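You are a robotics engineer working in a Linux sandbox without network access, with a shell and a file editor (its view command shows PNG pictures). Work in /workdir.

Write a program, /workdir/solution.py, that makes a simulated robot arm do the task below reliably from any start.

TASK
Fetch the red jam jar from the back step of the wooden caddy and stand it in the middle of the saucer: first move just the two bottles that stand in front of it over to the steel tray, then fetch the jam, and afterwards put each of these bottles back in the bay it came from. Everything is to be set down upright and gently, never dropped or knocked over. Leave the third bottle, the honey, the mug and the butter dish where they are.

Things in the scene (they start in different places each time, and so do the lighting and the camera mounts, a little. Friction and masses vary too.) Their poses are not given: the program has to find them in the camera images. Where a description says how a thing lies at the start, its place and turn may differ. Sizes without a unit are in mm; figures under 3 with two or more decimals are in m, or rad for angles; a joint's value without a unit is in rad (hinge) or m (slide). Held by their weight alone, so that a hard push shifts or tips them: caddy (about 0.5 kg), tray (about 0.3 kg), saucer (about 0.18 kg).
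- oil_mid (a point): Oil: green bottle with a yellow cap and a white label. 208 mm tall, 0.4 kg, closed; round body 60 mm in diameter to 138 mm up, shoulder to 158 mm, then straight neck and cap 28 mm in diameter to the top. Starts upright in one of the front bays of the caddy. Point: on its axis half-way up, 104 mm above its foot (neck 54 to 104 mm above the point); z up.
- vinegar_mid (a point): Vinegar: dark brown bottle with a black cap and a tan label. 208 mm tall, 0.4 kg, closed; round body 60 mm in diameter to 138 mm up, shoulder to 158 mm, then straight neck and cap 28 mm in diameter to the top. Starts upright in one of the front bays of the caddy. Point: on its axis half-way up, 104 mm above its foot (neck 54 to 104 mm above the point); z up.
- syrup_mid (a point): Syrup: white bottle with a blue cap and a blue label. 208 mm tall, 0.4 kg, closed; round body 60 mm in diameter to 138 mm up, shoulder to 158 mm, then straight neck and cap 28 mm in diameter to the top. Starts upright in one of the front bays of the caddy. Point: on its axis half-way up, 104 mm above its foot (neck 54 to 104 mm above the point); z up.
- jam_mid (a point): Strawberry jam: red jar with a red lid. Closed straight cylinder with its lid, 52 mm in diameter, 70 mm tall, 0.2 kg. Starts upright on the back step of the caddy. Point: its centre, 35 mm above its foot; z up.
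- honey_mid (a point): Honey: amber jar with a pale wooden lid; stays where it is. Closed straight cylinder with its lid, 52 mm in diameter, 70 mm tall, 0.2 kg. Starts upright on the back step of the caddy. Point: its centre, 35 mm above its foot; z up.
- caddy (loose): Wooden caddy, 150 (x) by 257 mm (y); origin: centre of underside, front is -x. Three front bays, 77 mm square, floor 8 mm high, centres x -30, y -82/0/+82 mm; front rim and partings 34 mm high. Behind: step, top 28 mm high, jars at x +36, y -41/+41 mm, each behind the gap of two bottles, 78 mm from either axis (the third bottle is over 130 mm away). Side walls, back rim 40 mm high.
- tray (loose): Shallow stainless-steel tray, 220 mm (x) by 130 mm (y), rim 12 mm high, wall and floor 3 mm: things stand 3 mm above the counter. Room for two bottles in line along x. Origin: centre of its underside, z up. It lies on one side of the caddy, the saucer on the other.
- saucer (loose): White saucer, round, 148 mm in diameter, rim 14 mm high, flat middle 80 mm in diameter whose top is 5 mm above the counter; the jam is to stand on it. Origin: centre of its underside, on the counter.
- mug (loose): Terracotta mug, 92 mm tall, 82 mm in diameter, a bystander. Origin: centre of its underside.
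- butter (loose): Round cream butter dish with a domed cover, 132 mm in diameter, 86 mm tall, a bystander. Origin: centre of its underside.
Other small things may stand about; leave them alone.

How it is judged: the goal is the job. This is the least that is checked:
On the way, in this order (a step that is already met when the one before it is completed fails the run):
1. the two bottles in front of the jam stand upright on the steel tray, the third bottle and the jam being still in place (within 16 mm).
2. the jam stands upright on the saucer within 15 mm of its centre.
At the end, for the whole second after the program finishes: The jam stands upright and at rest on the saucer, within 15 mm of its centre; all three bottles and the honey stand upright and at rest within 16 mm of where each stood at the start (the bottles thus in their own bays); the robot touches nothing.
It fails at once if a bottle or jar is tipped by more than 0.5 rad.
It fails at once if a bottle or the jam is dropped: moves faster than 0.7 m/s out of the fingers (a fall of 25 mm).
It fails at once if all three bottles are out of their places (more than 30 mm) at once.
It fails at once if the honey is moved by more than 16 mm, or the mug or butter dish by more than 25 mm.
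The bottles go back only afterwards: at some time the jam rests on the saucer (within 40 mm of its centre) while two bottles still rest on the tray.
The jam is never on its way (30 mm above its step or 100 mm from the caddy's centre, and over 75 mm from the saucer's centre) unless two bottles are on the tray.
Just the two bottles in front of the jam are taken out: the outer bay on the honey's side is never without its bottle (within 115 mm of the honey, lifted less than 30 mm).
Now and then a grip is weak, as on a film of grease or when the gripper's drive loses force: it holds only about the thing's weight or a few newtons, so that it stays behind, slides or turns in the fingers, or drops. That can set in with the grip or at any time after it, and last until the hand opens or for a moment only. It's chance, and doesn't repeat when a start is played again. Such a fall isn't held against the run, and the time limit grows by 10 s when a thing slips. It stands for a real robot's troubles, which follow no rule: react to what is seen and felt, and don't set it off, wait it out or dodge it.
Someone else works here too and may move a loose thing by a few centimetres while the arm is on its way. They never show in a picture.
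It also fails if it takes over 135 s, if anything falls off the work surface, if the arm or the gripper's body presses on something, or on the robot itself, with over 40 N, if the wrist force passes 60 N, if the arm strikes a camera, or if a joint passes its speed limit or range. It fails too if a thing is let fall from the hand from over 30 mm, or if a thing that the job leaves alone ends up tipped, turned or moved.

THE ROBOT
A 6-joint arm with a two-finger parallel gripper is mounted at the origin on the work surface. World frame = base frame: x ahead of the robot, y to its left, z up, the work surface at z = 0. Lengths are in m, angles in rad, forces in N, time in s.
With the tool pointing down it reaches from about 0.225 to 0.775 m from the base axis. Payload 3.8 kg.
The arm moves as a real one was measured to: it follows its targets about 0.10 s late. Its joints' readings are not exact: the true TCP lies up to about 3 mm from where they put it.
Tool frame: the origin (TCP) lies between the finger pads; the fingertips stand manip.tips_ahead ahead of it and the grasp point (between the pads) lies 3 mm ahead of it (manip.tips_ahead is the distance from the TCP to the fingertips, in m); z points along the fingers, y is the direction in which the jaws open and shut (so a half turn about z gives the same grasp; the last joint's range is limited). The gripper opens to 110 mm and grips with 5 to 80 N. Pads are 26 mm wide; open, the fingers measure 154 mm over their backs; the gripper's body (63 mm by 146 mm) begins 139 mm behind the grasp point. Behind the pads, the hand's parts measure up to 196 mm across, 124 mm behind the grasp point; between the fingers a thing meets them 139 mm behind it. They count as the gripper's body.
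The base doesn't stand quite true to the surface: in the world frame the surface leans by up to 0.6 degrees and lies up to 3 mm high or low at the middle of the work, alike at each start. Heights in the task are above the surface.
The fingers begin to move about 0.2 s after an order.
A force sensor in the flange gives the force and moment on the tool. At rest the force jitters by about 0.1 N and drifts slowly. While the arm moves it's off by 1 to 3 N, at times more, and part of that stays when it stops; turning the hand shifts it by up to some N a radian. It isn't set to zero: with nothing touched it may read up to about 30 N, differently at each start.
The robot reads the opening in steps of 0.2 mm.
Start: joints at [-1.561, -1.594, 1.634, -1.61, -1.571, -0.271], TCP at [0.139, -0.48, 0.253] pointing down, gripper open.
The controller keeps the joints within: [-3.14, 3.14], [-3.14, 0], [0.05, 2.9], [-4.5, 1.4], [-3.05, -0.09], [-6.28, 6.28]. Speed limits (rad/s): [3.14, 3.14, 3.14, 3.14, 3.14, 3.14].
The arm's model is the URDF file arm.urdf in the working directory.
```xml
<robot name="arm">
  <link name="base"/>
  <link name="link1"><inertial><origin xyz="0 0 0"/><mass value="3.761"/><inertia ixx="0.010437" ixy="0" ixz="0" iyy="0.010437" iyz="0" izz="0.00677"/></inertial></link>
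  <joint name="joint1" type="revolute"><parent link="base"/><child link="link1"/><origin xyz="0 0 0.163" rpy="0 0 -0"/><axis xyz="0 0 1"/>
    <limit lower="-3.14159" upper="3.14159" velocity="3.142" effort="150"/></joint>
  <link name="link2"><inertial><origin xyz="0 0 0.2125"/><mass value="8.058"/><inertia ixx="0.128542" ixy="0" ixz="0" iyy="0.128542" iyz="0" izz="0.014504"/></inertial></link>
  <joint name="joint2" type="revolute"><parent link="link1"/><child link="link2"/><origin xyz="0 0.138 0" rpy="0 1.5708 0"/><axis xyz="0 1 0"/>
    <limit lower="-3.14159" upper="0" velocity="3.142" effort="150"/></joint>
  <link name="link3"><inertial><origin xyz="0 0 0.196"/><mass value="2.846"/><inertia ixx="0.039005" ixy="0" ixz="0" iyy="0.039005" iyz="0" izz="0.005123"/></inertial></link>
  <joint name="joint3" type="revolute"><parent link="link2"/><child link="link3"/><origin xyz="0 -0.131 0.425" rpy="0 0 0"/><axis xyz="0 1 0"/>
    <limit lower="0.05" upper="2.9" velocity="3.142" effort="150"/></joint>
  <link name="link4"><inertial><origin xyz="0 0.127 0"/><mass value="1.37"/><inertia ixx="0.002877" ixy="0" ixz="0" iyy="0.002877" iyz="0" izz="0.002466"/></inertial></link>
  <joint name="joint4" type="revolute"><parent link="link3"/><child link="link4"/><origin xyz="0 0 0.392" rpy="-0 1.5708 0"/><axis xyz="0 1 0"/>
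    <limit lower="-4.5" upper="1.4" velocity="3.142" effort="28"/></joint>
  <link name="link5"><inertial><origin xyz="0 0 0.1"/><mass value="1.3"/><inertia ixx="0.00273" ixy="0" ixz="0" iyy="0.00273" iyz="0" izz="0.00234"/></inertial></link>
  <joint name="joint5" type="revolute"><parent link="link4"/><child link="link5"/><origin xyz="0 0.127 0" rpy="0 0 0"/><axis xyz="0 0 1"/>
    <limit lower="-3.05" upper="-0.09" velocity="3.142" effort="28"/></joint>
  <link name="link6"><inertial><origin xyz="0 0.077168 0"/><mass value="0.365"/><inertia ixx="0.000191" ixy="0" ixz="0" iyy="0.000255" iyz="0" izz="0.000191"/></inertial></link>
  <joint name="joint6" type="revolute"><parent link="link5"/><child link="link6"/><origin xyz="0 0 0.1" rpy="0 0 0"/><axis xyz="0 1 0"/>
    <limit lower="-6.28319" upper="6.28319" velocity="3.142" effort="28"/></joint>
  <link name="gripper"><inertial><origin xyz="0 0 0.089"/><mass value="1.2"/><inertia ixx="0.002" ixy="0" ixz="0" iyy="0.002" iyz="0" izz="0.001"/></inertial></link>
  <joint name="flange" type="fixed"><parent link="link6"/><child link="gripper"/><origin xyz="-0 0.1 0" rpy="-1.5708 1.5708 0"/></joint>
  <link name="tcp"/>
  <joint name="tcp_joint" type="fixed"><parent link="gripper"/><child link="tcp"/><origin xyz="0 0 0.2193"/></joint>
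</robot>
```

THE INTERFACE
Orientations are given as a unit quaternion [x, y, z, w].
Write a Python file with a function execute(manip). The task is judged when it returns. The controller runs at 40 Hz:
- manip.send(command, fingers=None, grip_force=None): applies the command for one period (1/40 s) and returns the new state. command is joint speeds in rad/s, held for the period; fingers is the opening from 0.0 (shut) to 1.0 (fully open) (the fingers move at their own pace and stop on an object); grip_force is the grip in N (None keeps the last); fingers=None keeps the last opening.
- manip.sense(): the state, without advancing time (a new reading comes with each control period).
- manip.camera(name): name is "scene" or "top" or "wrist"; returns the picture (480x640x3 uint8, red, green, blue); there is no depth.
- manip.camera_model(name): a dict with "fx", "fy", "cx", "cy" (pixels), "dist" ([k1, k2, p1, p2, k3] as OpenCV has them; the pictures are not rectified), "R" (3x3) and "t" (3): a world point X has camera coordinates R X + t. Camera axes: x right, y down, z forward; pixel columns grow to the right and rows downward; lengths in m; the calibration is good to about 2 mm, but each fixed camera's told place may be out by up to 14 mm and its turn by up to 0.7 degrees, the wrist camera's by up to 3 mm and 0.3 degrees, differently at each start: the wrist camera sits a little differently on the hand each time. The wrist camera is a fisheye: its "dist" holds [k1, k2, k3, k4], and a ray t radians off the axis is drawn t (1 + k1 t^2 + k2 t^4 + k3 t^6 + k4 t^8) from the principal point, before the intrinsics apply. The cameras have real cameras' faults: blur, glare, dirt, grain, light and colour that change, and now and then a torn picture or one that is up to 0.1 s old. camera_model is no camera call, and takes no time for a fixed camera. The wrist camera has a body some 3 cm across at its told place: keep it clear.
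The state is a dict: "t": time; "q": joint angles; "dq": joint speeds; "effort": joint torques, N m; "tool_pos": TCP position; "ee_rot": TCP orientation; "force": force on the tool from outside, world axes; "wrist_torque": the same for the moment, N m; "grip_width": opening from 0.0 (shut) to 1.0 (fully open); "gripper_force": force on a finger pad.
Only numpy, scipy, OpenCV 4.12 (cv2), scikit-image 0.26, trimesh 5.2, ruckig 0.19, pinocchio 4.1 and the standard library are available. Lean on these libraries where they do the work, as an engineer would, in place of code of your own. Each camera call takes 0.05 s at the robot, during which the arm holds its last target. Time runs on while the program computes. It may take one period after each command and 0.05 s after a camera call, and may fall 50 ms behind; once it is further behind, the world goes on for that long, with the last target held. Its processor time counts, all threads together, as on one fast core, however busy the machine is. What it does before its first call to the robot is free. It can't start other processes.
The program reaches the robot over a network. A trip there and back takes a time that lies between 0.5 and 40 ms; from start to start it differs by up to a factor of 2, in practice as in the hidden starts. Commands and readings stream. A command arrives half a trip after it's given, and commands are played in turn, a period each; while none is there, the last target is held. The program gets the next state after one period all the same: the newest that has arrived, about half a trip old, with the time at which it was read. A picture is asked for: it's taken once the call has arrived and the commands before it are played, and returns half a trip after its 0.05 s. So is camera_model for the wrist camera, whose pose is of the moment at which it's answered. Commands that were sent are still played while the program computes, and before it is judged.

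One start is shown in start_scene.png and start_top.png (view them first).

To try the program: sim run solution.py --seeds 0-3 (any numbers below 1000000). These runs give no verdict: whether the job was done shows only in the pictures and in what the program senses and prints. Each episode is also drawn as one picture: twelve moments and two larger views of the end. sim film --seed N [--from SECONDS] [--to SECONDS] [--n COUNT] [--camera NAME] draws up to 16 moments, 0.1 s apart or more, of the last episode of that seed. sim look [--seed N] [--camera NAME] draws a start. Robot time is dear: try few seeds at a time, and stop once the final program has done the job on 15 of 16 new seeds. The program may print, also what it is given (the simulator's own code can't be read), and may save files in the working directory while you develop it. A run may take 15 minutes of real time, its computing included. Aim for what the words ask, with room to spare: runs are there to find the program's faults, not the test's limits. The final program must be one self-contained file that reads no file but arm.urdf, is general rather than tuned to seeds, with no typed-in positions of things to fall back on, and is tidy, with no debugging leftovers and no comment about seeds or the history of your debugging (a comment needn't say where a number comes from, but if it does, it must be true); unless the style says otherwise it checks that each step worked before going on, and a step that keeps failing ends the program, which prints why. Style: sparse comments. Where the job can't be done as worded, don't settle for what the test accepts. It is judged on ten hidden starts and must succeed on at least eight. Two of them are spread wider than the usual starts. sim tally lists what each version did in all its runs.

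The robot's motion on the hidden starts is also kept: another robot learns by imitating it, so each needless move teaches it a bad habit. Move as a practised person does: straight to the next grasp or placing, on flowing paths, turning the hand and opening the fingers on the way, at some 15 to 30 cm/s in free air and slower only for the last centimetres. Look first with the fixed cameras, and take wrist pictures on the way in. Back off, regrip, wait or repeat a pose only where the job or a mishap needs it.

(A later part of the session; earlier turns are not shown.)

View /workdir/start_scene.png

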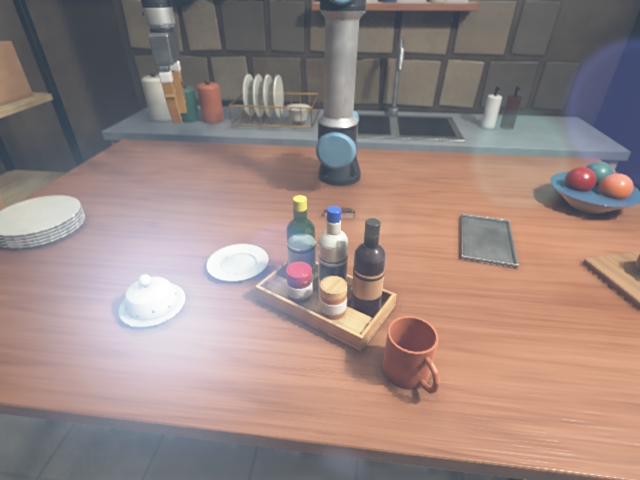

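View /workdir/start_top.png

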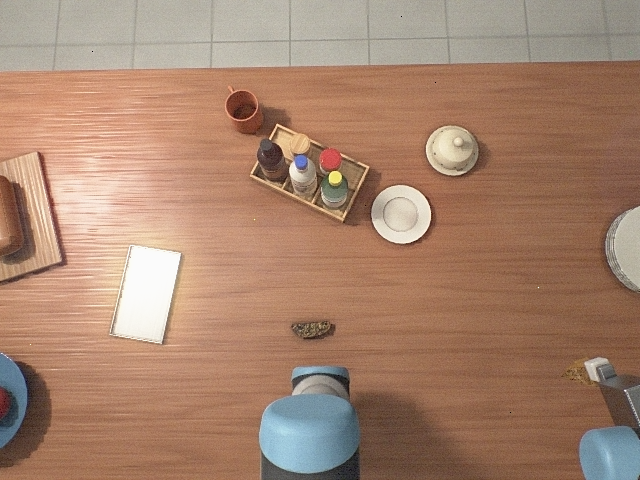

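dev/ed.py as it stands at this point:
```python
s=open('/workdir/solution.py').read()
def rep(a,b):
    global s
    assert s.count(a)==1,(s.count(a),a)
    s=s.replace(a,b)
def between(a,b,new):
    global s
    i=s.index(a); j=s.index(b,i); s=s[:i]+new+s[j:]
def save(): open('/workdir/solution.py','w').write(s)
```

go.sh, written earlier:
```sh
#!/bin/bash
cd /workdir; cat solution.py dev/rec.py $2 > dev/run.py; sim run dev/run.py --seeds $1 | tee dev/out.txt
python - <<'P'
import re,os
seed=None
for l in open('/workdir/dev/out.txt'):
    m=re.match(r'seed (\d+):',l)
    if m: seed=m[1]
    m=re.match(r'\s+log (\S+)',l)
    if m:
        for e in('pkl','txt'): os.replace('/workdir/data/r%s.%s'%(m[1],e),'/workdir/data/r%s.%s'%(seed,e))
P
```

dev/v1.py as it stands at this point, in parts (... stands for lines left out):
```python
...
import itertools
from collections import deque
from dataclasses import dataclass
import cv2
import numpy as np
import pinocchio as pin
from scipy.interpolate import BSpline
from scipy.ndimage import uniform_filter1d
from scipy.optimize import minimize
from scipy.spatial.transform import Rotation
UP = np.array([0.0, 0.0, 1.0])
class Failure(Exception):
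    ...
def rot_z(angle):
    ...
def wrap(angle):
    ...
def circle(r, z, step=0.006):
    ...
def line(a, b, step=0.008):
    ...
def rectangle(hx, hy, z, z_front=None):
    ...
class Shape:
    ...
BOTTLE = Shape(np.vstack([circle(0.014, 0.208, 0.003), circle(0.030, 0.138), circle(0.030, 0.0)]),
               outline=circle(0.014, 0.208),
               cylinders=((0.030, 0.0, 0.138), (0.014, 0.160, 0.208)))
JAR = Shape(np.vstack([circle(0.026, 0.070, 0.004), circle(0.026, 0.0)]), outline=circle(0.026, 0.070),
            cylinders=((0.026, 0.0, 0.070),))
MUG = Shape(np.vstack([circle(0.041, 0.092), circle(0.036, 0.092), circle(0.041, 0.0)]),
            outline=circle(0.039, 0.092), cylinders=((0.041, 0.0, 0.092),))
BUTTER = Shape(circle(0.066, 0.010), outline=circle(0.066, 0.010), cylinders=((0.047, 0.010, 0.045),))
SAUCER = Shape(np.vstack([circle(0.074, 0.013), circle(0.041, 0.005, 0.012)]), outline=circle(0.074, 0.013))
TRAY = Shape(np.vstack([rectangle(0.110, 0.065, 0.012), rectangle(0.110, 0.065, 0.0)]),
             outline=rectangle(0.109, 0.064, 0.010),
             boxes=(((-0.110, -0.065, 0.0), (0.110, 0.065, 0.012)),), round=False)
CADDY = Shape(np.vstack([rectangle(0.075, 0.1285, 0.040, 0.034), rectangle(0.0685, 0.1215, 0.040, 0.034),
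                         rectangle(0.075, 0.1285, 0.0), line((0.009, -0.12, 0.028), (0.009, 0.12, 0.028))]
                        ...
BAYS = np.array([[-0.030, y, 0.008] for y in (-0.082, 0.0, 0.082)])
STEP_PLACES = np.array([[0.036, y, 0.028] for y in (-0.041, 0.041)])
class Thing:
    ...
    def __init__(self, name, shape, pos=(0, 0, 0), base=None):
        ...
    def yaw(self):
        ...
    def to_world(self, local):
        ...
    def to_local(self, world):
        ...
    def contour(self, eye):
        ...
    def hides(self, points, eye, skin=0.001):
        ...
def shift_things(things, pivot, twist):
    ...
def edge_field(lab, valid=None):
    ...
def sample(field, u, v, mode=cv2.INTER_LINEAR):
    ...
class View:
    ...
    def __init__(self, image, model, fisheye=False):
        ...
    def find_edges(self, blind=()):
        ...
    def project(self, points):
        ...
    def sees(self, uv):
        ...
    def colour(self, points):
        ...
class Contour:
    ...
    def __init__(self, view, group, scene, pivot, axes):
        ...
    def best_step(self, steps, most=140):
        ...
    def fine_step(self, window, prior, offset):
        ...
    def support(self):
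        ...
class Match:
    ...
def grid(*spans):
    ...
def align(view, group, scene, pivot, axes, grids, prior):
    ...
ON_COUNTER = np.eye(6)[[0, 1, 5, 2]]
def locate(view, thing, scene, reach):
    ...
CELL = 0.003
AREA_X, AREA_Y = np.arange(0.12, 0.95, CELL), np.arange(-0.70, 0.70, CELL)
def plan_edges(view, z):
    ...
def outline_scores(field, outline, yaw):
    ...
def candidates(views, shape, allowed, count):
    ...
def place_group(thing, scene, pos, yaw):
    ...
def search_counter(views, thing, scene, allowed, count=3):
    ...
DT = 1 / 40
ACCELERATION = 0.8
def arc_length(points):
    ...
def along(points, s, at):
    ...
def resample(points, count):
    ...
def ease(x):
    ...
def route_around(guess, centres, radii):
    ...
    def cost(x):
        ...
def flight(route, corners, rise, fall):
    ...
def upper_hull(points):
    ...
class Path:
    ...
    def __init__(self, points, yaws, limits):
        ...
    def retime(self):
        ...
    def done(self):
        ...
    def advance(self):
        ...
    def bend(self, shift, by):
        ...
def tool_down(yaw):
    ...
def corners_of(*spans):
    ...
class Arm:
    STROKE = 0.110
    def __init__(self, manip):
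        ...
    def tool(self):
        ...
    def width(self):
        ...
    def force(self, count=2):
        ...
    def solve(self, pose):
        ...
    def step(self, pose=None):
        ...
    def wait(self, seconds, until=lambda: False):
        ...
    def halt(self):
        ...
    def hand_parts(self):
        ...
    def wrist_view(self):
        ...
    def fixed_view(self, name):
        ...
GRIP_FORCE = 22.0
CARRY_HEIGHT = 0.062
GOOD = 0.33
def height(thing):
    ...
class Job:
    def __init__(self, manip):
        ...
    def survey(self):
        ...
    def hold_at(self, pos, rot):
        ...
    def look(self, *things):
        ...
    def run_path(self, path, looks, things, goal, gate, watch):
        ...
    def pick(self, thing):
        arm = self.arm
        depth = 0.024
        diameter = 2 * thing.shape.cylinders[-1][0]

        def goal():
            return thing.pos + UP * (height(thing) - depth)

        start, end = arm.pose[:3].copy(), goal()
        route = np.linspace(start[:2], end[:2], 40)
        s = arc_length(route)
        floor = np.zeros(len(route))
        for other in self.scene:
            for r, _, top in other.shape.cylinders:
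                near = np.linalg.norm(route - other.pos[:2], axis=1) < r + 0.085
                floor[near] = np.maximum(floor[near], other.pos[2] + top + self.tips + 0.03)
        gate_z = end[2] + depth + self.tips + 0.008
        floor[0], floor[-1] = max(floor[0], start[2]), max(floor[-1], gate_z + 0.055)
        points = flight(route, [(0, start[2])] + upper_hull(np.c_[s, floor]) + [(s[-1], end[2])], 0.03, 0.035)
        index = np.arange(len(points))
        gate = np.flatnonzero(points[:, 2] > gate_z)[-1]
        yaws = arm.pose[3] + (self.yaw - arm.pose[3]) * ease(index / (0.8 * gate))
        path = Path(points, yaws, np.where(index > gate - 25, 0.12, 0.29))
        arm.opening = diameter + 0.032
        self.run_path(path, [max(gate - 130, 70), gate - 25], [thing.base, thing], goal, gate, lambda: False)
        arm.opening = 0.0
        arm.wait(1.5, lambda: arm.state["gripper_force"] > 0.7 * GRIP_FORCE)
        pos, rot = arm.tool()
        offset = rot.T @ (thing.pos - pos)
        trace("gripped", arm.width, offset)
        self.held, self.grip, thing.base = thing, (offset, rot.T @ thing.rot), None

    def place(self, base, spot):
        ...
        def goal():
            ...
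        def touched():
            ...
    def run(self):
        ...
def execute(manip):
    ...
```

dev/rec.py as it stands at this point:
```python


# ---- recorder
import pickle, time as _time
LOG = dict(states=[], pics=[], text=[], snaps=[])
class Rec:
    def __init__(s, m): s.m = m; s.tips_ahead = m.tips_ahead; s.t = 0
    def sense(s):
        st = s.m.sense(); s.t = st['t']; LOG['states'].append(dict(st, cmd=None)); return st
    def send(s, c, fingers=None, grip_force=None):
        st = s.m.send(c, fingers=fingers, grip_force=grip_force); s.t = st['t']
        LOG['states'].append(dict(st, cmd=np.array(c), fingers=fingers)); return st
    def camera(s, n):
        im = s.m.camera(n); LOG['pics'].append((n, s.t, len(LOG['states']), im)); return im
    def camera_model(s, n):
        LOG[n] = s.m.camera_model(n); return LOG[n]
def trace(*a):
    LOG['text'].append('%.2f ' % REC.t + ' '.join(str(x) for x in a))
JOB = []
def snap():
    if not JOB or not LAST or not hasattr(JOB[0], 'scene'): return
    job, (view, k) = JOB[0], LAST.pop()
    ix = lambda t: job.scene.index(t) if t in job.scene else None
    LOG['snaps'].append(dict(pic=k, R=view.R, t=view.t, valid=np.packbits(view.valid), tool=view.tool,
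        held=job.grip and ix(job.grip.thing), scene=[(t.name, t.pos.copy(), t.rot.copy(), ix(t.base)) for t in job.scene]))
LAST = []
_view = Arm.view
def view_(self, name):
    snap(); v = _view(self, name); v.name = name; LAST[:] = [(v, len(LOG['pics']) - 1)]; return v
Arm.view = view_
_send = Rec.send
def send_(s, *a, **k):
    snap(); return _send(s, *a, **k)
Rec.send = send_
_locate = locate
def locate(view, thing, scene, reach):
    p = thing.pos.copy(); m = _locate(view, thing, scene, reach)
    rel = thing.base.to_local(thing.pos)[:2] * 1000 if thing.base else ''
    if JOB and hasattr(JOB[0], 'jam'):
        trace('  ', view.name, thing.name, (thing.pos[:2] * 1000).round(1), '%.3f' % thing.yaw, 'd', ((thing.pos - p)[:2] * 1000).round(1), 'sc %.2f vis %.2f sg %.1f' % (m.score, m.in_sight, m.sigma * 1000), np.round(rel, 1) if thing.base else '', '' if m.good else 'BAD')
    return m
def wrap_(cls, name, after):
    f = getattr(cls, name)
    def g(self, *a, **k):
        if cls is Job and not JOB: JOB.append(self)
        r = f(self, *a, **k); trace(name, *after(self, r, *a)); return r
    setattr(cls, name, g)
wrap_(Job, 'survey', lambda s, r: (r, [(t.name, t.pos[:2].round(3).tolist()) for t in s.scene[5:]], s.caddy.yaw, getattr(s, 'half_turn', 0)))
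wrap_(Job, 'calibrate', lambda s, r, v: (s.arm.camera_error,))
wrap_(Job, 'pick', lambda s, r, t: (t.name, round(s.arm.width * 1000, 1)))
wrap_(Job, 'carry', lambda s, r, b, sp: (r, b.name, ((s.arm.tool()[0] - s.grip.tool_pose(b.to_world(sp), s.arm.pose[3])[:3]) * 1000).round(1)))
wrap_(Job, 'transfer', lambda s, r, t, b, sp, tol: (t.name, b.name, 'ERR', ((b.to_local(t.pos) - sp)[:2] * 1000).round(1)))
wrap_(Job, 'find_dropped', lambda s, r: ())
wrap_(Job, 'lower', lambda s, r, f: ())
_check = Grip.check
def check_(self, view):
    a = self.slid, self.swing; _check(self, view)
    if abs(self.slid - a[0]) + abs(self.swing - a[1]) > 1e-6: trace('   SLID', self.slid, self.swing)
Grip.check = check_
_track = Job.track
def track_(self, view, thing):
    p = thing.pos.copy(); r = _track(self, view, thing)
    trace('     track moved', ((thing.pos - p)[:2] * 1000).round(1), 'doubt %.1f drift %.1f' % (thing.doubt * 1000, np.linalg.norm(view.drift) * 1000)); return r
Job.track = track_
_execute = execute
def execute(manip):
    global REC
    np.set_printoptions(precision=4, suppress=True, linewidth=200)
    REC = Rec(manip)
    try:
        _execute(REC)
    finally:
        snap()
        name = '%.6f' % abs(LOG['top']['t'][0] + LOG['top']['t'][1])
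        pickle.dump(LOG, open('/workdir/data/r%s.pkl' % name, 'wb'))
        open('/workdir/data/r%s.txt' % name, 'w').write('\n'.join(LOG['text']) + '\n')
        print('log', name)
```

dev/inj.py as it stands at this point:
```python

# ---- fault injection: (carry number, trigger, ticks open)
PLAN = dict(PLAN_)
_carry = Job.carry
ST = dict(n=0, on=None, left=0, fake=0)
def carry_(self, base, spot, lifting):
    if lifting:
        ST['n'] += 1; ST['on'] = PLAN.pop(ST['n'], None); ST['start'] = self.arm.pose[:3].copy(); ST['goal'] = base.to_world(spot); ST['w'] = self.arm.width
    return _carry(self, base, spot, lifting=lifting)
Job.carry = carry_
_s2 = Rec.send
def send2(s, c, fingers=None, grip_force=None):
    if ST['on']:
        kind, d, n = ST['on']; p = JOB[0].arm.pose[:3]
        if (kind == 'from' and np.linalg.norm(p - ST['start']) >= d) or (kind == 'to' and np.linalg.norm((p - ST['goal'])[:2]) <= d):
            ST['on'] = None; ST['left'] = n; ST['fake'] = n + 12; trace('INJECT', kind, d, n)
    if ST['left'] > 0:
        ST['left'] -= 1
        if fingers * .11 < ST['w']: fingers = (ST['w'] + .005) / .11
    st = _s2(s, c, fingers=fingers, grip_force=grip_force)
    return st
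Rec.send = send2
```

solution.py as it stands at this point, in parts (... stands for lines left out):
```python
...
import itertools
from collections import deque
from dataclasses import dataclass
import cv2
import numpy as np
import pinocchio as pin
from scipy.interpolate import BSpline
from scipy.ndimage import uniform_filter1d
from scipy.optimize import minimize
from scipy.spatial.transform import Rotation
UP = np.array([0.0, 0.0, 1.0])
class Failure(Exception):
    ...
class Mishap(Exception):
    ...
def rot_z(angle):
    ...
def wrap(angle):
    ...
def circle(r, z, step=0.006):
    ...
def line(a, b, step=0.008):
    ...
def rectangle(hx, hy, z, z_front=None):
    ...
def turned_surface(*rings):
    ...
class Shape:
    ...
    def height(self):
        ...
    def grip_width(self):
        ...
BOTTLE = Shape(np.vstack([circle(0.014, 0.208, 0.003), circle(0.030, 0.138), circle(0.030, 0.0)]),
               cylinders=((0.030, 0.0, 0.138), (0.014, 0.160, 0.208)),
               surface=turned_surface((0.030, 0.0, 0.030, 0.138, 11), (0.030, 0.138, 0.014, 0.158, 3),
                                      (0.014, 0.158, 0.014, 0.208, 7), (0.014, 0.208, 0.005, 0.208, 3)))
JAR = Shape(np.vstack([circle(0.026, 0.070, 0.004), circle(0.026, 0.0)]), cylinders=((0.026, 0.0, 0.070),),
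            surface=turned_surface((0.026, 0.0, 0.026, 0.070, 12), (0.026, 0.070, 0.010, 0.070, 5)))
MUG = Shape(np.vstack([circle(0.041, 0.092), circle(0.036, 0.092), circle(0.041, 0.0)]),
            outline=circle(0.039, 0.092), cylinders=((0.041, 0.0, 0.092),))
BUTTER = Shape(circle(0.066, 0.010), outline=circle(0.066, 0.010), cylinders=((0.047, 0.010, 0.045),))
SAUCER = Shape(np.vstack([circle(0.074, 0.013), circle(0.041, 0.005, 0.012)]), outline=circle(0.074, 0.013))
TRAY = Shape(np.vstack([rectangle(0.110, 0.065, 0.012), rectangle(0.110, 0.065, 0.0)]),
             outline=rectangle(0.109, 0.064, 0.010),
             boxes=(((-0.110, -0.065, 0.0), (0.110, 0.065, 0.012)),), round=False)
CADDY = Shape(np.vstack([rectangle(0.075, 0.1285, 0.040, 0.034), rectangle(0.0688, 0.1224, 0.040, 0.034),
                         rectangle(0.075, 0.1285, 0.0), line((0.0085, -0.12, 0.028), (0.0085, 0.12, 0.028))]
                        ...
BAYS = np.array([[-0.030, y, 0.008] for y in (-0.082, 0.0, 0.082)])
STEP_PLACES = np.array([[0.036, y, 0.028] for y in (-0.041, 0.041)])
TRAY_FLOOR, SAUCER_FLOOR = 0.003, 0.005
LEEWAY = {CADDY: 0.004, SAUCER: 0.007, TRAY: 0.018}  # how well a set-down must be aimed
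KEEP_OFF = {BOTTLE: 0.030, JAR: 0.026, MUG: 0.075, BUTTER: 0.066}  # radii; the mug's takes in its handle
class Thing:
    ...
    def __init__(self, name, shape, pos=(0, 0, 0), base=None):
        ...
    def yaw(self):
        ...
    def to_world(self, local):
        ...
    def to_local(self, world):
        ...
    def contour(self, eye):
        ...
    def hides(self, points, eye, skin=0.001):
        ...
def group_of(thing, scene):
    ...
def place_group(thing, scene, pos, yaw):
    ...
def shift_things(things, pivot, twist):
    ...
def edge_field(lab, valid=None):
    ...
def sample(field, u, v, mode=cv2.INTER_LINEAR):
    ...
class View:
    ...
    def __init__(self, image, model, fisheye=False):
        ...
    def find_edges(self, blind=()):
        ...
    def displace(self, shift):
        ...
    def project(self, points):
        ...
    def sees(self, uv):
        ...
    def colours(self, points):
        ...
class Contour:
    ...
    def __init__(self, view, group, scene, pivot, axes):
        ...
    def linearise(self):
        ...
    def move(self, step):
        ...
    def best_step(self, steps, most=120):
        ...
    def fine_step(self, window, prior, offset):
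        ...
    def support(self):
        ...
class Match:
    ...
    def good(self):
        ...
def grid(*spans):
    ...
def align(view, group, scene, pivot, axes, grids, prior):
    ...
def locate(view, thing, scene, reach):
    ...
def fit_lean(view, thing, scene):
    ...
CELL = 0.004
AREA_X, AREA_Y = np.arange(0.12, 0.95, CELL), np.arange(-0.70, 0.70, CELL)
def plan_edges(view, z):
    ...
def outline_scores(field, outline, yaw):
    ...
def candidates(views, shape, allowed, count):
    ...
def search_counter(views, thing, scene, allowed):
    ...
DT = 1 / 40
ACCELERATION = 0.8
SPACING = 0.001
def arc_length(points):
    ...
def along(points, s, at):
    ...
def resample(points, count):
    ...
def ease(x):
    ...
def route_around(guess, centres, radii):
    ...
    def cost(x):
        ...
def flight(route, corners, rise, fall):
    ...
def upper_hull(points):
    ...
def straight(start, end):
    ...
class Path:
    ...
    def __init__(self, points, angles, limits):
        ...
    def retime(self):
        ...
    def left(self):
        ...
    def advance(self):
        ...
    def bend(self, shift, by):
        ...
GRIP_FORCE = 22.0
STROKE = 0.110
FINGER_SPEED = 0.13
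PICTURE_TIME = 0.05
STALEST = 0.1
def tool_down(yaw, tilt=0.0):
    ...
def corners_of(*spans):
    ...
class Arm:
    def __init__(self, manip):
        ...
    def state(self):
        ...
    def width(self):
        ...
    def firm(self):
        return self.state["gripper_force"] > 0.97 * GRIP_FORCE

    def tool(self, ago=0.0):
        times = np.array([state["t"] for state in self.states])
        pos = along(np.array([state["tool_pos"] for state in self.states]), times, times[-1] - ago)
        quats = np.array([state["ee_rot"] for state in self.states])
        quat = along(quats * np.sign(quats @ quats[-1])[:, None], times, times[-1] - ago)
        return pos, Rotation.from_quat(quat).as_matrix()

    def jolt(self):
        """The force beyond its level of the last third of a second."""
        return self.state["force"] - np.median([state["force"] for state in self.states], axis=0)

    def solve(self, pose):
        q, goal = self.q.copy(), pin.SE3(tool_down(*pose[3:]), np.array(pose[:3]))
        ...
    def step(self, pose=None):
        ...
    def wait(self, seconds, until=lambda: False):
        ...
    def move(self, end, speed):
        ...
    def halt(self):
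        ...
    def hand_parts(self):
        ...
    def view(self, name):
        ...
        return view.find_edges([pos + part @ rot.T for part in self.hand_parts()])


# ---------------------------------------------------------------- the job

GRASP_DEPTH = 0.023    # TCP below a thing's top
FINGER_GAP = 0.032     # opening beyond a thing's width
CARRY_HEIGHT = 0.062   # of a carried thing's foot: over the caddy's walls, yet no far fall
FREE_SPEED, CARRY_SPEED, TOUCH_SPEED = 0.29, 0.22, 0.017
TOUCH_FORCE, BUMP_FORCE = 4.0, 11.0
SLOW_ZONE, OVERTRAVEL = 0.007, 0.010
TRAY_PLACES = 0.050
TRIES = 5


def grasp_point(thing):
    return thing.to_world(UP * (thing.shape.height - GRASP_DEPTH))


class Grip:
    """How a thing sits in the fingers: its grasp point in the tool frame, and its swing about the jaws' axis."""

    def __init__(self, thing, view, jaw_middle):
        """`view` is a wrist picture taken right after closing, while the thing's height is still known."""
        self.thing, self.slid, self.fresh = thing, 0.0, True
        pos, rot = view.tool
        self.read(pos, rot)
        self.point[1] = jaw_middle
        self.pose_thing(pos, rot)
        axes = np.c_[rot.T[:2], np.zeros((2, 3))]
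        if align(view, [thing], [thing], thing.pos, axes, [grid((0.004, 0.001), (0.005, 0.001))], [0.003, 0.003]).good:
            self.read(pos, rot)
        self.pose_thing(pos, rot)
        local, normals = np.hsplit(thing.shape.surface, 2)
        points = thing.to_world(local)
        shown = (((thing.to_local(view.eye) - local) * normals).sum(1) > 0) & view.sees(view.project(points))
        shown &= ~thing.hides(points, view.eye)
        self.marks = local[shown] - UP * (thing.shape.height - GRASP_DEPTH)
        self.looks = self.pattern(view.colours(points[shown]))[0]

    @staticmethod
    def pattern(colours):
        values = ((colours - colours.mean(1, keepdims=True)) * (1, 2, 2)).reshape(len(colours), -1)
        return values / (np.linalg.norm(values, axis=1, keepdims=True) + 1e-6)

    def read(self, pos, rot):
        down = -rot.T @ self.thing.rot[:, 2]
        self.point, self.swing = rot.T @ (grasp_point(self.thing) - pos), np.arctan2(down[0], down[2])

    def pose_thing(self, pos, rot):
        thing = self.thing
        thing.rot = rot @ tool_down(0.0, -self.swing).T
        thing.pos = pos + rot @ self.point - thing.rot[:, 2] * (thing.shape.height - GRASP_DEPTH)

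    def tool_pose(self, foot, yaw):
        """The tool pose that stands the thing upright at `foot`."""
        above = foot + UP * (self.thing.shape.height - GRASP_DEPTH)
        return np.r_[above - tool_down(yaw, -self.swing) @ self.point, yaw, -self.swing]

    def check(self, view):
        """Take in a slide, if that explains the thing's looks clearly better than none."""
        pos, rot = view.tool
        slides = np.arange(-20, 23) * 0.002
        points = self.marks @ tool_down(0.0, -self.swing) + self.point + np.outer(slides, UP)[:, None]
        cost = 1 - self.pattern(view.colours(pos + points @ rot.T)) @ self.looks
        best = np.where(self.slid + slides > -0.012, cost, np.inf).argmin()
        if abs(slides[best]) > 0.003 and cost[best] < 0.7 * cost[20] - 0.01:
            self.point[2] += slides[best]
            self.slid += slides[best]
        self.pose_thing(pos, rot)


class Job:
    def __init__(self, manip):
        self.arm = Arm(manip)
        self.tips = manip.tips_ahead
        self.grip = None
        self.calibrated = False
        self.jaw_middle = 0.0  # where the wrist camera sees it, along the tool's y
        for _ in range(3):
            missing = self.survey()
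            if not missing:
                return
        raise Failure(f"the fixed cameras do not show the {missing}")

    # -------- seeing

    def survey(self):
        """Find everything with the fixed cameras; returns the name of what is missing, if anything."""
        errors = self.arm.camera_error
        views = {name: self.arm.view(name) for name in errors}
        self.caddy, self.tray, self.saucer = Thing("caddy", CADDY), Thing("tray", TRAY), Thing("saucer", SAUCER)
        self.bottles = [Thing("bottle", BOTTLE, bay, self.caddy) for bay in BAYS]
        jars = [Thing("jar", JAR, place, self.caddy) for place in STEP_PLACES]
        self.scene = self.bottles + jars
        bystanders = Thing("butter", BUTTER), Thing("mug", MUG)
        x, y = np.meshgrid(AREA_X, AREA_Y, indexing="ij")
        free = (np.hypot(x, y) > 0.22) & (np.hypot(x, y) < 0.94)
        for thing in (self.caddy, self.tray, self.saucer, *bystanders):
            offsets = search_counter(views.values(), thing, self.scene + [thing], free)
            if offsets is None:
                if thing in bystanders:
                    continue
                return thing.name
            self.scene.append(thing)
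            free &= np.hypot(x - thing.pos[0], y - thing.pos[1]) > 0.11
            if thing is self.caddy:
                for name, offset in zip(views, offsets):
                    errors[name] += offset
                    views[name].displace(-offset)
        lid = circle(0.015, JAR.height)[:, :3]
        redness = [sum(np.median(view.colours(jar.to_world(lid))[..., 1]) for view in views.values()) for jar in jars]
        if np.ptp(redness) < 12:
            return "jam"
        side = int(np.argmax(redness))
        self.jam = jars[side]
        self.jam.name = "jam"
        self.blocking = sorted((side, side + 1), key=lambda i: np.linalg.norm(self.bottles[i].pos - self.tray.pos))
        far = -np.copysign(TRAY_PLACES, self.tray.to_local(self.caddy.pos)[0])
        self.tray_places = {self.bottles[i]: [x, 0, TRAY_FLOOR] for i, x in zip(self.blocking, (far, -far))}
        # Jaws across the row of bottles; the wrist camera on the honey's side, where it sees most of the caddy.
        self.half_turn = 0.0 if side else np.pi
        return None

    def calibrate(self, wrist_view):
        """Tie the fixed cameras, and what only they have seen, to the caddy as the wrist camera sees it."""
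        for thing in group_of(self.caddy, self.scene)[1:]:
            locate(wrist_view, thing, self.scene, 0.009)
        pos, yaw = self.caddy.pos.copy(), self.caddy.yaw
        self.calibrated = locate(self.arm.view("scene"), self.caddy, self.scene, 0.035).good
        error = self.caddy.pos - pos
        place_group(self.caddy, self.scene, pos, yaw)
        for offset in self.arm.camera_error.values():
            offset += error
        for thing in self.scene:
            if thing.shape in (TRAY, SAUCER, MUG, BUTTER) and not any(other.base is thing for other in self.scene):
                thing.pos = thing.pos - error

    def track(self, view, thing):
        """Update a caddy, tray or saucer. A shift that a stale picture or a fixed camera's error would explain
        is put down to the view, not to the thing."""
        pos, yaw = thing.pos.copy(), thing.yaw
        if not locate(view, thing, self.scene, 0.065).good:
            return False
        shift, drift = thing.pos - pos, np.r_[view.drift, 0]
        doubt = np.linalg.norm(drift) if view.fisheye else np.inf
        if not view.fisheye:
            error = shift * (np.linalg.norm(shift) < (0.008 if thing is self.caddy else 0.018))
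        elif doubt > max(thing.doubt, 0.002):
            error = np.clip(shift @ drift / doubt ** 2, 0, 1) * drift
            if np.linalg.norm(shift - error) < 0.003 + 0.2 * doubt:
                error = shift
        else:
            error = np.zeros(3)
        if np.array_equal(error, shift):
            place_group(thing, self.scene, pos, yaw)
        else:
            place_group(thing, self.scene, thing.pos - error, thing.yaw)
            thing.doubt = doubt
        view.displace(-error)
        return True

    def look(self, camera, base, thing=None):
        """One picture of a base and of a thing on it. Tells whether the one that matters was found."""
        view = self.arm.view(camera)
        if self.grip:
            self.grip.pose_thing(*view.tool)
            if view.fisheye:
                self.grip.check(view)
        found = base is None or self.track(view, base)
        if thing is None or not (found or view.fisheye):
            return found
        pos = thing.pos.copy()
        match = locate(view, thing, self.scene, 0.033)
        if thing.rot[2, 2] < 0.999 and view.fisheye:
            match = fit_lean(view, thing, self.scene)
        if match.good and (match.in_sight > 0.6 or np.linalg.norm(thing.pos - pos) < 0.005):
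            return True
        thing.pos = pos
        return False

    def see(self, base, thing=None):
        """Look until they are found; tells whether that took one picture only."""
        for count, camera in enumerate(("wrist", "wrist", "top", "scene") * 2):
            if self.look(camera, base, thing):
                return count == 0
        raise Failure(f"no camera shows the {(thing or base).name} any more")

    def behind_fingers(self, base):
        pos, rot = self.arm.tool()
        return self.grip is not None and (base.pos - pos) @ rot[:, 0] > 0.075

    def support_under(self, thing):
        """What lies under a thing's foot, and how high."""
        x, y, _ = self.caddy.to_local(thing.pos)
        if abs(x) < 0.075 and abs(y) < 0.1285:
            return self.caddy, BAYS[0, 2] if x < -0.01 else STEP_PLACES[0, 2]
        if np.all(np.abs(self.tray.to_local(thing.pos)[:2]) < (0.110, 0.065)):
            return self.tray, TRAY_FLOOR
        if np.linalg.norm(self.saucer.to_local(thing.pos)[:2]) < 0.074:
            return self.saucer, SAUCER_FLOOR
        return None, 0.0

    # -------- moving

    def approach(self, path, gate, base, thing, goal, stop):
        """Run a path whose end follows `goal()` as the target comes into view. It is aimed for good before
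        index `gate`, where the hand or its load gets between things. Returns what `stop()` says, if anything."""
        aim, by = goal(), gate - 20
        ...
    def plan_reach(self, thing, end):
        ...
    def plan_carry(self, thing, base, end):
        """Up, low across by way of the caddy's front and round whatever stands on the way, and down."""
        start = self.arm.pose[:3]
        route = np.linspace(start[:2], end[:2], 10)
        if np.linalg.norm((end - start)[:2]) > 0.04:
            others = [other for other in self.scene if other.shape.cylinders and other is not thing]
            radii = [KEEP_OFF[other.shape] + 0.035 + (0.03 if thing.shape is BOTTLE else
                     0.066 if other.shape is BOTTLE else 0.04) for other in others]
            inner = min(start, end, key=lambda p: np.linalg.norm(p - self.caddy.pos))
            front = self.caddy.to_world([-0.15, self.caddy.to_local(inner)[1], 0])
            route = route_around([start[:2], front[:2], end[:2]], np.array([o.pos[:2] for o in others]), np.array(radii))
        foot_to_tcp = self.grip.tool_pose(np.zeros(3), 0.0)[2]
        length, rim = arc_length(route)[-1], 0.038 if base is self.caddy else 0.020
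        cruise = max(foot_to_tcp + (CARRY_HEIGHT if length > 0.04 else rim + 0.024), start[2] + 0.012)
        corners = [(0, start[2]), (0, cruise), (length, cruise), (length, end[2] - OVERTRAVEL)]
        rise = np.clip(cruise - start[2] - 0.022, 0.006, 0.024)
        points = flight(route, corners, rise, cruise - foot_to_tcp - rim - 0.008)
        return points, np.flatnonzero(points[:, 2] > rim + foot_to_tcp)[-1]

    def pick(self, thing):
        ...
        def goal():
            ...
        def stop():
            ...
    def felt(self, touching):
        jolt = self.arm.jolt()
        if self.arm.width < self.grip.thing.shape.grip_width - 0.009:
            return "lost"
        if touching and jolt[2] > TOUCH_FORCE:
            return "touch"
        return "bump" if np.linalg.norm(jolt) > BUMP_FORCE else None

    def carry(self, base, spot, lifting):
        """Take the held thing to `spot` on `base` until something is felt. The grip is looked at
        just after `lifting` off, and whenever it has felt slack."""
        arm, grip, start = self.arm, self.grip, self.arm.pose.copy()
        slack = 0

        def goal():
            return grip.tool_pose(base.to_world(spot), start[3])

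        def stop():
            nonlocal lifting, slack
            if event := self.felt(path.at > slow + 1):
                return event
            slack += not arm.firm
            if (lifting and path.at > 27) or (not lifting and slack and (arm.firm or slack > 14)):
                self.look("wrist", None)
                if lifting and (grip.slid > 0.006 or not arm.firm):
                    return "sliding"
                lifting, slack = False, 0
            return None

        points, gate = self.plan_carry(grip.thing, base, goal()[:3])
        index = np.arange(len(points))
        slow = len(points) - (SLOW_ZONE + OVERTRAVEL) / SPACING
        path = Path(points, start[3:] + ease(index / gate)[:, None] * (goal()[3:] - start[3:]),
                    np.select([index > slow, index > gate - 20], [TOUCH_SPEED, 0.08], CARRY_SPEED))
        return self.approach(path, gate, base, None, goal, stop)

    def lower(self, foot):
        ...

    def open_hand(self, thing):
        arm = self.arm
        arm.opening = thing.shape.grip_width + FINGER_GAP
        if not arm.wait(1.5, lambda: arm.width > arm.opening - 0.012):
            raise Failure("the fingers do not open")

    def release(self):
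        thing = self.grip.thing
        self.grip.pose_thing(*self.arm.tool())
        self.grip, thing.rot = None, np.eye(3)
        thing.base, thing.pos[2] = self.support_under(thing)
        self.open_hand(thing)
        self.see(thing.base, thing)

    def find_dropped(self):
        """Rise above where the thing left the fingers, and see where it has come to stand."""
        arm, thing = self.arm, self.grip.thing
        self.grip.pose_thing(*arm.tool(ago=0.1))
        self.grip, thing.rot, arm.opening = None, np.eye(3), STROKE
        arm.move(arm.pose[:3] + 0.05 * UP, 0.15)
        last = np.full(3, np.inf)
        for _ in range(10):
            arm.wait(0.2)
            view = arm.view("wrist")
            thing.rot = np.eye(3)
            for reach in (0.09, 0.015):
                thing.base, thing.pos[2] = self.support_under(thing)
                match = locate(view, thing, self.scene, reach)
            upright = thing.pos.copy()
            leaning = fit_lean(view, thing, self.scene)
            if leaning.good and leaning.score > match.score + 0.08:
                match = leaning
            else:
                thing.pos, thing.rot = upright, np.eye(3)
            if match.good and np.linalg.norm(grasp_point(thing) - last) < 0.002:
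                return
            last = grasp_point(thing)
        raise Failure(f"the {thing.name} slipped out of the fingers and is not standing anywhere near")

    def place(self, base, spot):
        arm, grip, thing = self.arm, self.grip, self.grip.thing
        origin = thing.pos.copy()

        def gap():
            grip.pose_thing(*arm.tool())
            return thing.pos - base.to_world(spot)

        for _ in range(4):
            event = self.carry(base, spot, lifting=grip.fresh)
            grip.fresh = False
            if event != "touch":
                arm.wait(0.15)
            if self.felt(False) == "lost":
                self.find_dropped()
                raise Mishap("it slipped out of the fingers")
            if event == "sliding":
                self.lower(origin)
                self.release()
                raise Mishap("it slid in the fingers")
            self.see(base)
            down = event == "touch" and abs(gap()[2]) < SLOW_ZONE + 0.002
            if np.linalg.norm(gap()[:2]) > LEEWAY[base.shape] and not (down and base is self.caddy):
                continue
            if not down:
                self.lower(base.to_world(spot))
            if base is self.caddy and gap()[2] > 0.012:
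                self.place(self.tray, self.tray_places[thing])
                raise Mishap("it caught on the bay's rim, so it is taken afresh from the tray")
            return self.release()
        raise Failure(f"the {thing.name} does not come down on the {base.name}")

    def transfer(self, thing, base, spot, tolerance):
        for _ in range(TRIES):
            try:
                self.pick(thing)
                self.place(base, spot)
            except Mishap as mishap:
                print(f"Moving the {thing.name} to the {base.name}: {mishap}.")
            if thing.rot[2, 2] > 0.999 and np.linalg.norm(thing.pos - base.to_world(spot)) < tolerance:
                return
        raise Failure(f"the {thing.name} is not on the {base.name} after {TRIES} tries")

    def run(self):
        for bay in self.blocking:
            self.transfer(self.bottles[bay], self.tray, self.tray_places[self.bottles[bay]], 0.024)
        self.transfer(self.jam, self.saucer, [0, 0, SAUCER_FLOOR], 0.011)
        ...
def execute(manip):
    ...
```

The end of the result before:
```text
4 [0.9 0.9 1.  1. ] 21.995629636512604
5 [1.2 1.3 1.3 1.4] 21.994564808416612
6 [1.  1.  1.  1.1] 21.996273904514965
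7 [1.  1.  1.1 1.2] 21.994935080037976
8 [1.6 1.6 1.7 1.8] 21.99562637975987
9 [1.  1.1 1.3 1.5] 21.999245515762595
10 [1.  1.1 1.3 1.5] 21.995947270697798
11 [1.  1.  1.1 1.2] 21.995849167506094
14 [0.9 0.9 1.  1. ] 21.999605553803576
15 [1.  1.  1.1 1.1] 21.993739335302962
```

```bash
cd /workdir/dev; python - <<'E'
from ed import *
rep("> 0.97 * GRIP_FORCE","> 0.98 * GRIP_FORCE")
between("    def jolt(self)","    def solve",'''    def jolt(self, count=1):
        """The mean of the last `count` force readings, beyond the level of the last third of a second."""
        forces = np.array([state["force"] for state in self.states])
        return forces[-count:].mean(0) - np.median(forces, axis=0)

''')
rep("CARRY_HEIGHT = 0.062   # of a carried thing's foot: over the caddy's walls, yet no far fall\n",
"# A carried foot clears the caddy's walls, and is elsewhere so low that a slipping thing lands within the fingers.\nOVER_CADDY, OVER_COUNTER = 0.056, 0.027\n")
rep("TOUCH_FORCE, BUMP_FORCE = 4.0, 11.0","LIGHTER_FORCE, TOUCH_FORCE, BUMP_FORCE = 2.2, 4.0, 11.0")
rep("self.thing, self.slid, self.fresh = thing, 0.0, True","self.thing, self.slid = thing, 0.0\n        self.lifted = self.troubled = False")
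between("    def support_under(","    # -------- moving",'''    def lies_over(self, base, points, margin=0.0):
        local = np.abs(base.to_local(points)[..., :2])
        if base is self.saucer:
            return np.linalg.norm(local, axis=-1) < 0.074 + margin
        return np.linalg.norm(np.maximum(local - base.shape.boxes[0][1][:2], 0), axis=-1) <= margin

    def support_under(self, thing):
        """What lies under a thing's foot, and how high."""
        if self.lies_over(self.caddy, thing.pos):
            return self.caddy, BAYS[0, 2] if self.caddy.to_local(thing.pos)[0] < -0.01 else STEP_PLACES[0, 2]
        for base, floor in ((self.tray, TRAY_FLOOR), (self.saucer, SAUCER_FLOOR)):
            if self.lies_over(base, thing.pos):
                return base, floor
        return None, 0.0

    def over_bare_counter(self, margin):
        self.grip.pose_thing(*self.arm.tool())
        thing = self.grip.thing
        return not any(self.lies_over(base, thing.pos, KEEP_OFF[thing.shape] + margin)
                       for base in (self.caddy, self.tray, self.saucer))

''')
between("        foot_to_tcp = self.grip","    def pick(",'''        s = arc_length(route)
        near = s[self.lies_over(self.caddy, np.c_[route, 0 * s], KEEP_OFF[thing.shape] + 0.025)]
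        knots, heights = np.array([0.0]), [OVER_COUNTER]
        if len(near):
            knots = np.array([near[0] - 0.1, near[0], near[-1], near[-1] + 0.1])
            heights = [OVER_COUNTER, OVER_CADDY, OVER_CADDY, OVER_COUNTER]
        stops = np.r_[0, np.unique(knots[(knots > 0.03) & (knots < s[-1] - 0.03)]), s[-1]]
        foot_to_tcp = self.grip.tool_pose(np.zeros(3), 0.0)[2]
        levels = np.interp(stops, knots, heights) + foot_to_tcp
        levels[0] = max(levels[0], start[2] + 0.003)
        points = flight(route, [(0, start[2]), *zip(stops, levels), (s[-1], end[2] - OVERTRAVEL)], 0.015, 0.012)
        rim = 0.042 if base is self.caddy else 0.015
        return points, np.flatnonzero(points[:, 2] > rim + foot_to_tcp)[-1]

''')
between("    def carry(self","        points, gate = self.plan_carry",'''    def carry(self, base, spot):
        """Take the held thing to `spot` on `base` until something is felt, or it is seen to slide."""
        arm, grip, start = self.arm, self.grip, self.arm.pose.copy()

        def goal():
            return grip.tool_pose(base.to_world(spot), start[3])

        def slides():
            before = grip.slid
            self.look("wrist", None)
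            return grip.slid - before > 0.005

        def stop():
            if event := self.felt(path.at > slow + 1):
                return event
            if not grip.lifted:
                grip.lifted = path.at > 22
                return "stayed" if grip.lifted and (slides() or not arm.firm) else None
            if path.at > gate - 30:
                return None
            if grip.troubled:
                return "slack" if self.over_bare_counter(0.03) else None
            return "slack" if not arm.firm or (arm.jolt(3)[2] > LIGHTER_FORCE and slides()) else None

''')
rep("index > gate - 20], [TOUCH_SPEED, 0.08]","index > gate - 12], [TOUCH_SPEED, 0.08]")
between("    def release(self)","    def transfer(",'''    def release(self):
        thing, troubled = self.grip.thing, self.grip.troubled or self.grip.slid or self.grip.swing > 0.03
        self.grip.pose_thing(*self.arm.tool())
        self.grip, thing.rot = None, np.eye(3)
        thing.base, thing.pos[2] = self.support_under(thing)
        self.open_hand(thing)
        if troubled:
            self.find_standing(thing, 0.035)
        else:
            self.see(thing.base, thing)

    def find_standing(self, thing, reach):
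        """After a slip: watch a thing until it has stopped rocking, upright or propped on a rim."""
        last = np.full(3, np.inf)
        for _ in range(14):
            view = self.arm.view("wrist")
            thing.rot = np.eye(3)
            for radius in (reach, 0.012):
                thing.base, thing.pos[2] = self.support_under(thing)
                score = locate(view, thing, self.scene, radius).score
            upright = thing.pos.copy()
            leaning = fit_lean(view, thing, self.scene).score
            if leaning < max(score + 0.12, 0.5) or thing.rot[2, 2] < np.cos(0.45):
                thing.pos, thing.rot, leaning = upright, np.eye(3), 0.0
            if max(score, leaning) > 0.4 and np.linalg.norm(grasp_point(thing) - last) < 0.0015:
                return
            last = grasp_point(thing)
            self.arm.wait(0.1)
        raise Failure(f"the {thing.name} slipped and is no longer standing")

    def recover_lost(self):
        arm, thing = self.arm, self.grip.thing
        self.grip.pose_thing(*arm.tool(ago=0.1))
        self.grip, arm.opening = None, STROKE
        arm.move(arm.pose[:3] + 0.04 * UP, 0.15)
        self.find_standing(thing, 0.08)

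    def place(self, base, spot):
        arm, grip, thing = self.arm, self.grip, self.grip.thing
        origin = thing.pos.copy()

        def gap():
            grip.pose_thing(*arm.tool())
            return thing.pos - base.to_world(spot)

        for _ in range(TRIES):
            event = self.carry(base, spot)
            if event != "touch":
                arm.wait(0.15)
            if self.felt(False) == "lost":
                self.recover_lost()
                raise Mishap("it slipped out of the fingers")
            if event == "slack":
                self.look("wrist", None)
                grip.troubled = True
                if not self.over_bare_counter(0.005):
                    continue
                origin = thing.pos * (1, 1, 0)
            if event in ("stayed", "slack"):
                self.lower(origin)
                self.release()
                raise Mishap("it slid in the fingers")
            self.see(base)
            down = event == "touch" and abs(gap()[2]) < SLOW_ZONE + 0.002
            if np.linalg.norm(gap()[:2]) > LEEWAY[base.shape] and not (down and base is self.caddy):
                continue
            if not down:
                self.lower(base.to_world(spot))
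            if base is self.caddy and gap()[2] > 0.012:
                self.place(self.tray, self.tray_places[thing])
                raise Mishap("it caught on the bay's rim, so it is taken afresh from the tray")
            return self.release()
        raise Failure(f"the {thing.name} does not come down on the {base.name}")

''')
rep("self.grip.swing > 0.03","abs(self.grip.swing) > 0.03")
save()
r=open('rec.py').read().replace("wrap_(Job, 'find_dropped', lambda s, r: ())","wrap_(Job, 'find_standing', lambda s, r, t, x: (t.pos, t.rot[:, 2], t.base and t.base.name))")
r=r.replace("_track = Job","""_fl = fit_lean
def fit_lean(v, t, sc):
    m = _fl(v, t, sc); trace('    lean', t.rot[:2, 2].round(3), 'sc %.2f' % m.score); return m
_track = Job""",1)
open('rec.py','w').write(r)
r=open('inj.py').read().replace("def carry_(self, base, spot, lifting):\n    if lifting:","def carry_(self, base, spot):\n    if not self.grip.lifted:").replace(", lifting=lifting","")
open('inj.py','w').write(r)
E
sed "s/PLAN_/{2:('from',.13,8),4:('from',.14,8),6:('from',.10,8),8:('to',.03,8)}/" inj.py > inj1.py; cd ..; dev/go.sh 13-14 dev/inj1.py | grep -v -E "log|printed"; for s in 13 14; do grep -E "INJ|SLID|BAD|carry|lower|find_st|ERR|pick|lean" data/r$s.txt; done
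```

```text
seed 13: ran (17.62 s, 0.68 s of it while the program computed)
  peaks (forces smoothed over 0.04 s; joint_speed as a share of its limit): {'wrist_N': 8.51, 'joint_speed': 0.42}; upsets: ['tray was moved 32 mm at 6.9 s']
    Stopped: the bottle slipped and is no longer standing.
seed 14: ran (18.38 s, 0.7 s of it while the program computed)
  peaks (forces smoothed over 0.04 s; joint_speed as a share of its limit): {'wrist_N': 8.85, 'joint_speed': 0.42}
    Stopped: the bottle slipped and is no longer standing.
seed 13 drawn, picture: /workdir/pics/film_46_13.png
seed 14 drawn, picture: /workdir/pics/film_46_14.png
2 run
5.12    wrist bottle [569.2 -46.4] 0.386 d [0. 0.] sc 0.26 vis 0.04 sg 9.5 [-30. -82.] BAD
5.18 pick bottle 25.5
8.36 carry touch tray [-0.   0.1 -1.7]
8.82 transfer bottle tray ERR [0.1 0.7]
12.12 pick bottle 25.5
13.13 INJECT from 0.13 8
13.38 carry slack tray [ -52.  -252.2   52.8]
13.64 lower
14.12    wrist bottle [449.   37.3] -0.000 d [0. 0.] sc 0.20 vis 0.93 sg 2.5  BAD
14.12    wrist bottle [449.   37.3] -0.000 d [0. 0.] sc 0.20 vis 0.93 sg 2.5  BAD
14.12     lean [0.024 0.159] sc 0.13
14.28    wrist bottle [449.   37.3] 0.000 d [0. 0.] sc 0.16 vis 0.94 sg 2.4  BAD
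14.28    wrist bottle [449.   37.3] 0.000 d [0. 0.] sc 0.16 vis 0.94 sg 2.4  BAD
14.28     lean [ 0.335 -0.336] sc 0.12
14.45    wrist bottle [449.   37.3] -0.000 d [0. 0.] sc 0.15 vis 0.94 sg 2.5  BAD
14.45    wrist bottle [449.   37.3] -0.000 d [0. 0.] sc 0.15 vis 0.94 sg 2.5  BAD
14.45     lean [0.059 0.18 ] sc 0.12
14.61    wrist bottle [449.   37.3] -0.000 d [0. 0.] sc 0.16 vis 0.94 sg 2.4  BAD
14.61    wrist bottle [449.   37.3] -0.000 d [0. 0.] sc 0.16 vis 0.94 sg 2.4  BAD
14.61     lean [-0.08   0.036] sc 0.19
14.77    wrist bottle [449.   37.3] 0.000 d [0. 0.] sc 0.17 vis 0.94 sg 2.4  BAD
14.77    wrist bottle [449.   37.3] -0.000 d [0. 0.] sc 0.15 vis 0.94 sg 2.4  BAD
14.77     lean [0.059 0.184] sc 0.11
14.93    wrist bottle [449.   37.3] 0.000 d [0. 0.] sc 0.16 vis 0.94 sg 2.4  BAD
14.93    wrist bottle [449.   37.3] 0.000 d [0. 0.] sc 0.16 vis 0.94 sg 2.4  BAD
14.93     lean [0.061 0.178] sc 0.12
15.09    wrist bottle [449.   37.3] -0.000 d [0. 0.] sc 0.15 vis 0.94 sg 2.4  BAD
15.09    wrist bottle [449.   37.3] -0.000 d [0. 0.] sc 0.15 vis 0.94 sg 2.4  BAD
15.09     lean [0.059 0.183] sc 0.11
15.25    wrist bottle [449.   37.3] -0.000 d [0. 0.] sc 0.16 vis 0.94 sg 2.4  BAD
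15.25    wrist bottle [449.   37.3] -0.000 d [0. 0.] sc 0.16 vis 0.94 sg 2.4  BAD
15.25     lean [0.059 0.183] sc 0.11
15.42    wrist bottle [449.   37.3] 0.000 d [0. 0.] sc 0.15 vis 0.94 sg 2.5  BAD
15.42    wrist bottle [449.   37.3] 0.000 d [0. 0.] sc 0.15 vis 0.94 sg 2.5  BAD
15.42     lean [0.059 0.181] sc 0.11
15.57    wrist bottle [449.   37.3] -0.000 d [0. 0.] sc 0.16 vis 0.94 sg 2.5  BAD
15.57    wrist bottle [449.   37.3] -0.000 d [0. 0.] sc 0.16 vis 0.94 sg 2.5  BAD
15.57     lean [0.064 0.165] sc 0.10
15.73    wrist bottle [449.   37.3] -0.000 d [0. 0.] sc 0.16 vis 0.94 sg 2.4  BAD
15.73    wrist bottle [449.   37.3] -0.000 d [0. 0.] sc 0.16 vis 0.94 sg 2.4  BAD
15.73     lean [0.059 0.18 ] sc 0.12
15.90    wrist bottle [449.   37.3] 0.000 d [0. 0.] sc 0.16 vis 0.94 sg 2.4  BAD
15.90    wrist bottle [449.   37.3] 0.000 d [0. 0.] sc 0.16 vis 0.94 sg 2.4  BAD
15.90     lean [0.061 0.178] sc 0.12
16.06    wrist bottle [449.   37.3] 0.000 d [0. 0.] sc 0.16 vis 0.94 sg 2.5  BAD
16.06    wrist bottle [449.   37.3] 0.000 d [0. 0.] sc 0.16 vis 0.94 sg 2.5  BAD
16.06     lean [0.059 0.179] sc 0.12
16.22    wrist bottle [449.   37.3] -0.000 d [0. 0.] sc 0.16 vis 0.94 sg 2.5  BAD
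16.22    wrist bottle [449.   37.3] -0.000 d [0. 0.] sc 0.16 vis 0.94 sg 2.5  BAD
16.22     lean [0.061 0.182] sc 0.11
5.06    wrist bottle [564.8 -62.4] 0.338 d [0. 0.] sc 0.24 vis 0.12 sg 7.4 [-30. -82.] BAD
5.11 pick bottle 25.5
8.85 carry touch tray [-0.   0.  -2.3]
9.28 transfer bottle tray ERR [0.2 1.2]
13.02 pick bottle 25.5
14.03 INJECT from 0.13 8
14.28 carry slack tray [  41.8 -347.5   52.8]
14.53 lower
14.98    wrist bottle [445.9  25.9] -0.000 d [0. 0.] sc 0.16 vis 0.91 sg 2.5  BAD
14.98    wrist bottle [445.9  25.9] -0.000 d [0. 0.] sc 0.13 vis 0.92 sg 2.9  BAD
14.98     lean [-0.039  0.317] sc 0.16
15.13    wrist bottle [445.9  25.9] 0.000 d [0. 0.] sc 0.14 vis 0.88 sg 1.3  BAD
15.13    wrist bottle [445.9  25.9] 0.000 d [0. 0.] sc 0.13 vis 0.93 sg 2.4  BAD
15.13     lean [-0.106  0.015] sc 0.16
15.29    wrist bottle [445.9  25.9] -0.000 d [0. 0.] sc 0.17 vis 0.86 sg 2.3  BAD
15.29    wrist bottle [445.9  25.9] 0.000 d [0. 0.] sc 0.13 vis 0.93 sg 2.6  BAD
15.29     lean [-0.107  0.033] sc 0.15
15.44    wrist bottle [445.9  25.9] -0.000 d [0. 0.] sc 0.16 vis 0.88 sg 1.3  BAD
15.44    wrist bottle [445.9  25.9] -0.000 d [0. 0.] sc 0.15 vis 0.93 sg 2.3  BAD
15.44     lean [-0.11   0.033] sc 0.16
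15.60    wrist bottle [445.9  25.9] 0.000 d [0. 0.] sc 0.15 vis 0.88 sg 1.3  BAD
15.60    wrist bottle [445.9  25.9] 0.000 d [0. 0.] sc 0.13 vis 0.93 sg 2.4  BAD
15.60     lean [-0.105  0.011] sc 0.16
15.75    wrist bottle [445.9  25.9] -0.000 d [0. 0.] sc 0.15 vis 0.88 sg 1.3  BAD
15.75    wrist bottle [445.9  25.9] -0.000 d [0. 0.] sc 0.13 vis 0.93 sg 2.3  BAD
15.75     lean [-0.107  0.011] sc 0.17
15.90    wrist bottle [445.9  25.9] 0.000 d [0. 0.] sc 0.15 vis 0.88 sg 1.3  BAD
15.90    wrist bottle [445.9  25.9] 0.000 d [0. 0.] sc 0.13 vis 0.93 sg 2.3  BAD
15.90     lean [-0.109  0.014] sc 0.16
16.06    wrist bottle [445.9  25.9] 0.000 d [0. 0.] sc 0.15 vis 0.88 sg 1.3  BAD
16.06    wrist bottle [445.9  25.9] 0.000 d [0. 0.] sc 0.13 vis 0.93 sg 2.4  BAD
16.06     lean [-0.107  0.014] sc 0.17
16.21    wrist bottle [445.9  25.9] 0.000 d [0. 0.] sc 0.14 vis 0.88 sg 1.4  BAD
16.21    wrist bottle [445.9  25.9] -0.000 d [0. 0.] sc 0.12 vis 0.93 sg 2.4  BAD
16.21     lean [-0.108  0.011] sc 0.17
16.37    wrist bottle [445.9  25.9] -0.000 d [0. 0.] sc 0.14 vis 0.88 sg 1.3  BAD
16.37    wrist bottle [445.9  25.9] -0.000 d [0. 0.] sc 0.14 vis 0.93 sg 2.4  BAD
16.37     lean [0.003 0.317] sc 0.11
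16.52    wrist bottle [445.9  25.9] -0.000 d [0. 0.] sc 0.14 vis 0.88 sg 1.3  BAD
16.52    wrist bottle [445.9  25.9] -0.000 d [0. 0.] sc 0.14 vis 0.93 sg 2.3  BAD
16.52     lean [-0.108  0.012] sc 0.16
16.68    wrist bottle [445.9  25.9] 0.000 d [0. 0.] sc 0.14 vis 0.88 sg 1.3  BAD
16.68    wrist bottle [445.9  25.9] 0.000 d [0. 0.] sc 0.12 vis 0.93 sg 2.5  BAD
16.68     lean [-0.108  0.033] sc 0.16
16.82    wrist bottle [445.9  25.9] 0.000 d [0. 0.] sc 0.15 vis 0.88 sg 1.3  BAD
16.82    wrist bottle [445.9  25.9] 0.000 d [0. 0.] sc 0.13 vis 0.93 sg 2.7  BAD
16.82     lean [0.017 0.261] sc 0.12
16.98    wrist bottle [445.9  25.9] -0.000 d [0. 0.] sc 0.14 vis 0.88 sg 1.4  BAD
16.98    wrist bottle [445.9  25.9] -0.000 d [0. 0.] sc 0.14 vis 0.93 sg 2.3  BAD
16.98     lean [-0.107  0.031] sc 0.16
```

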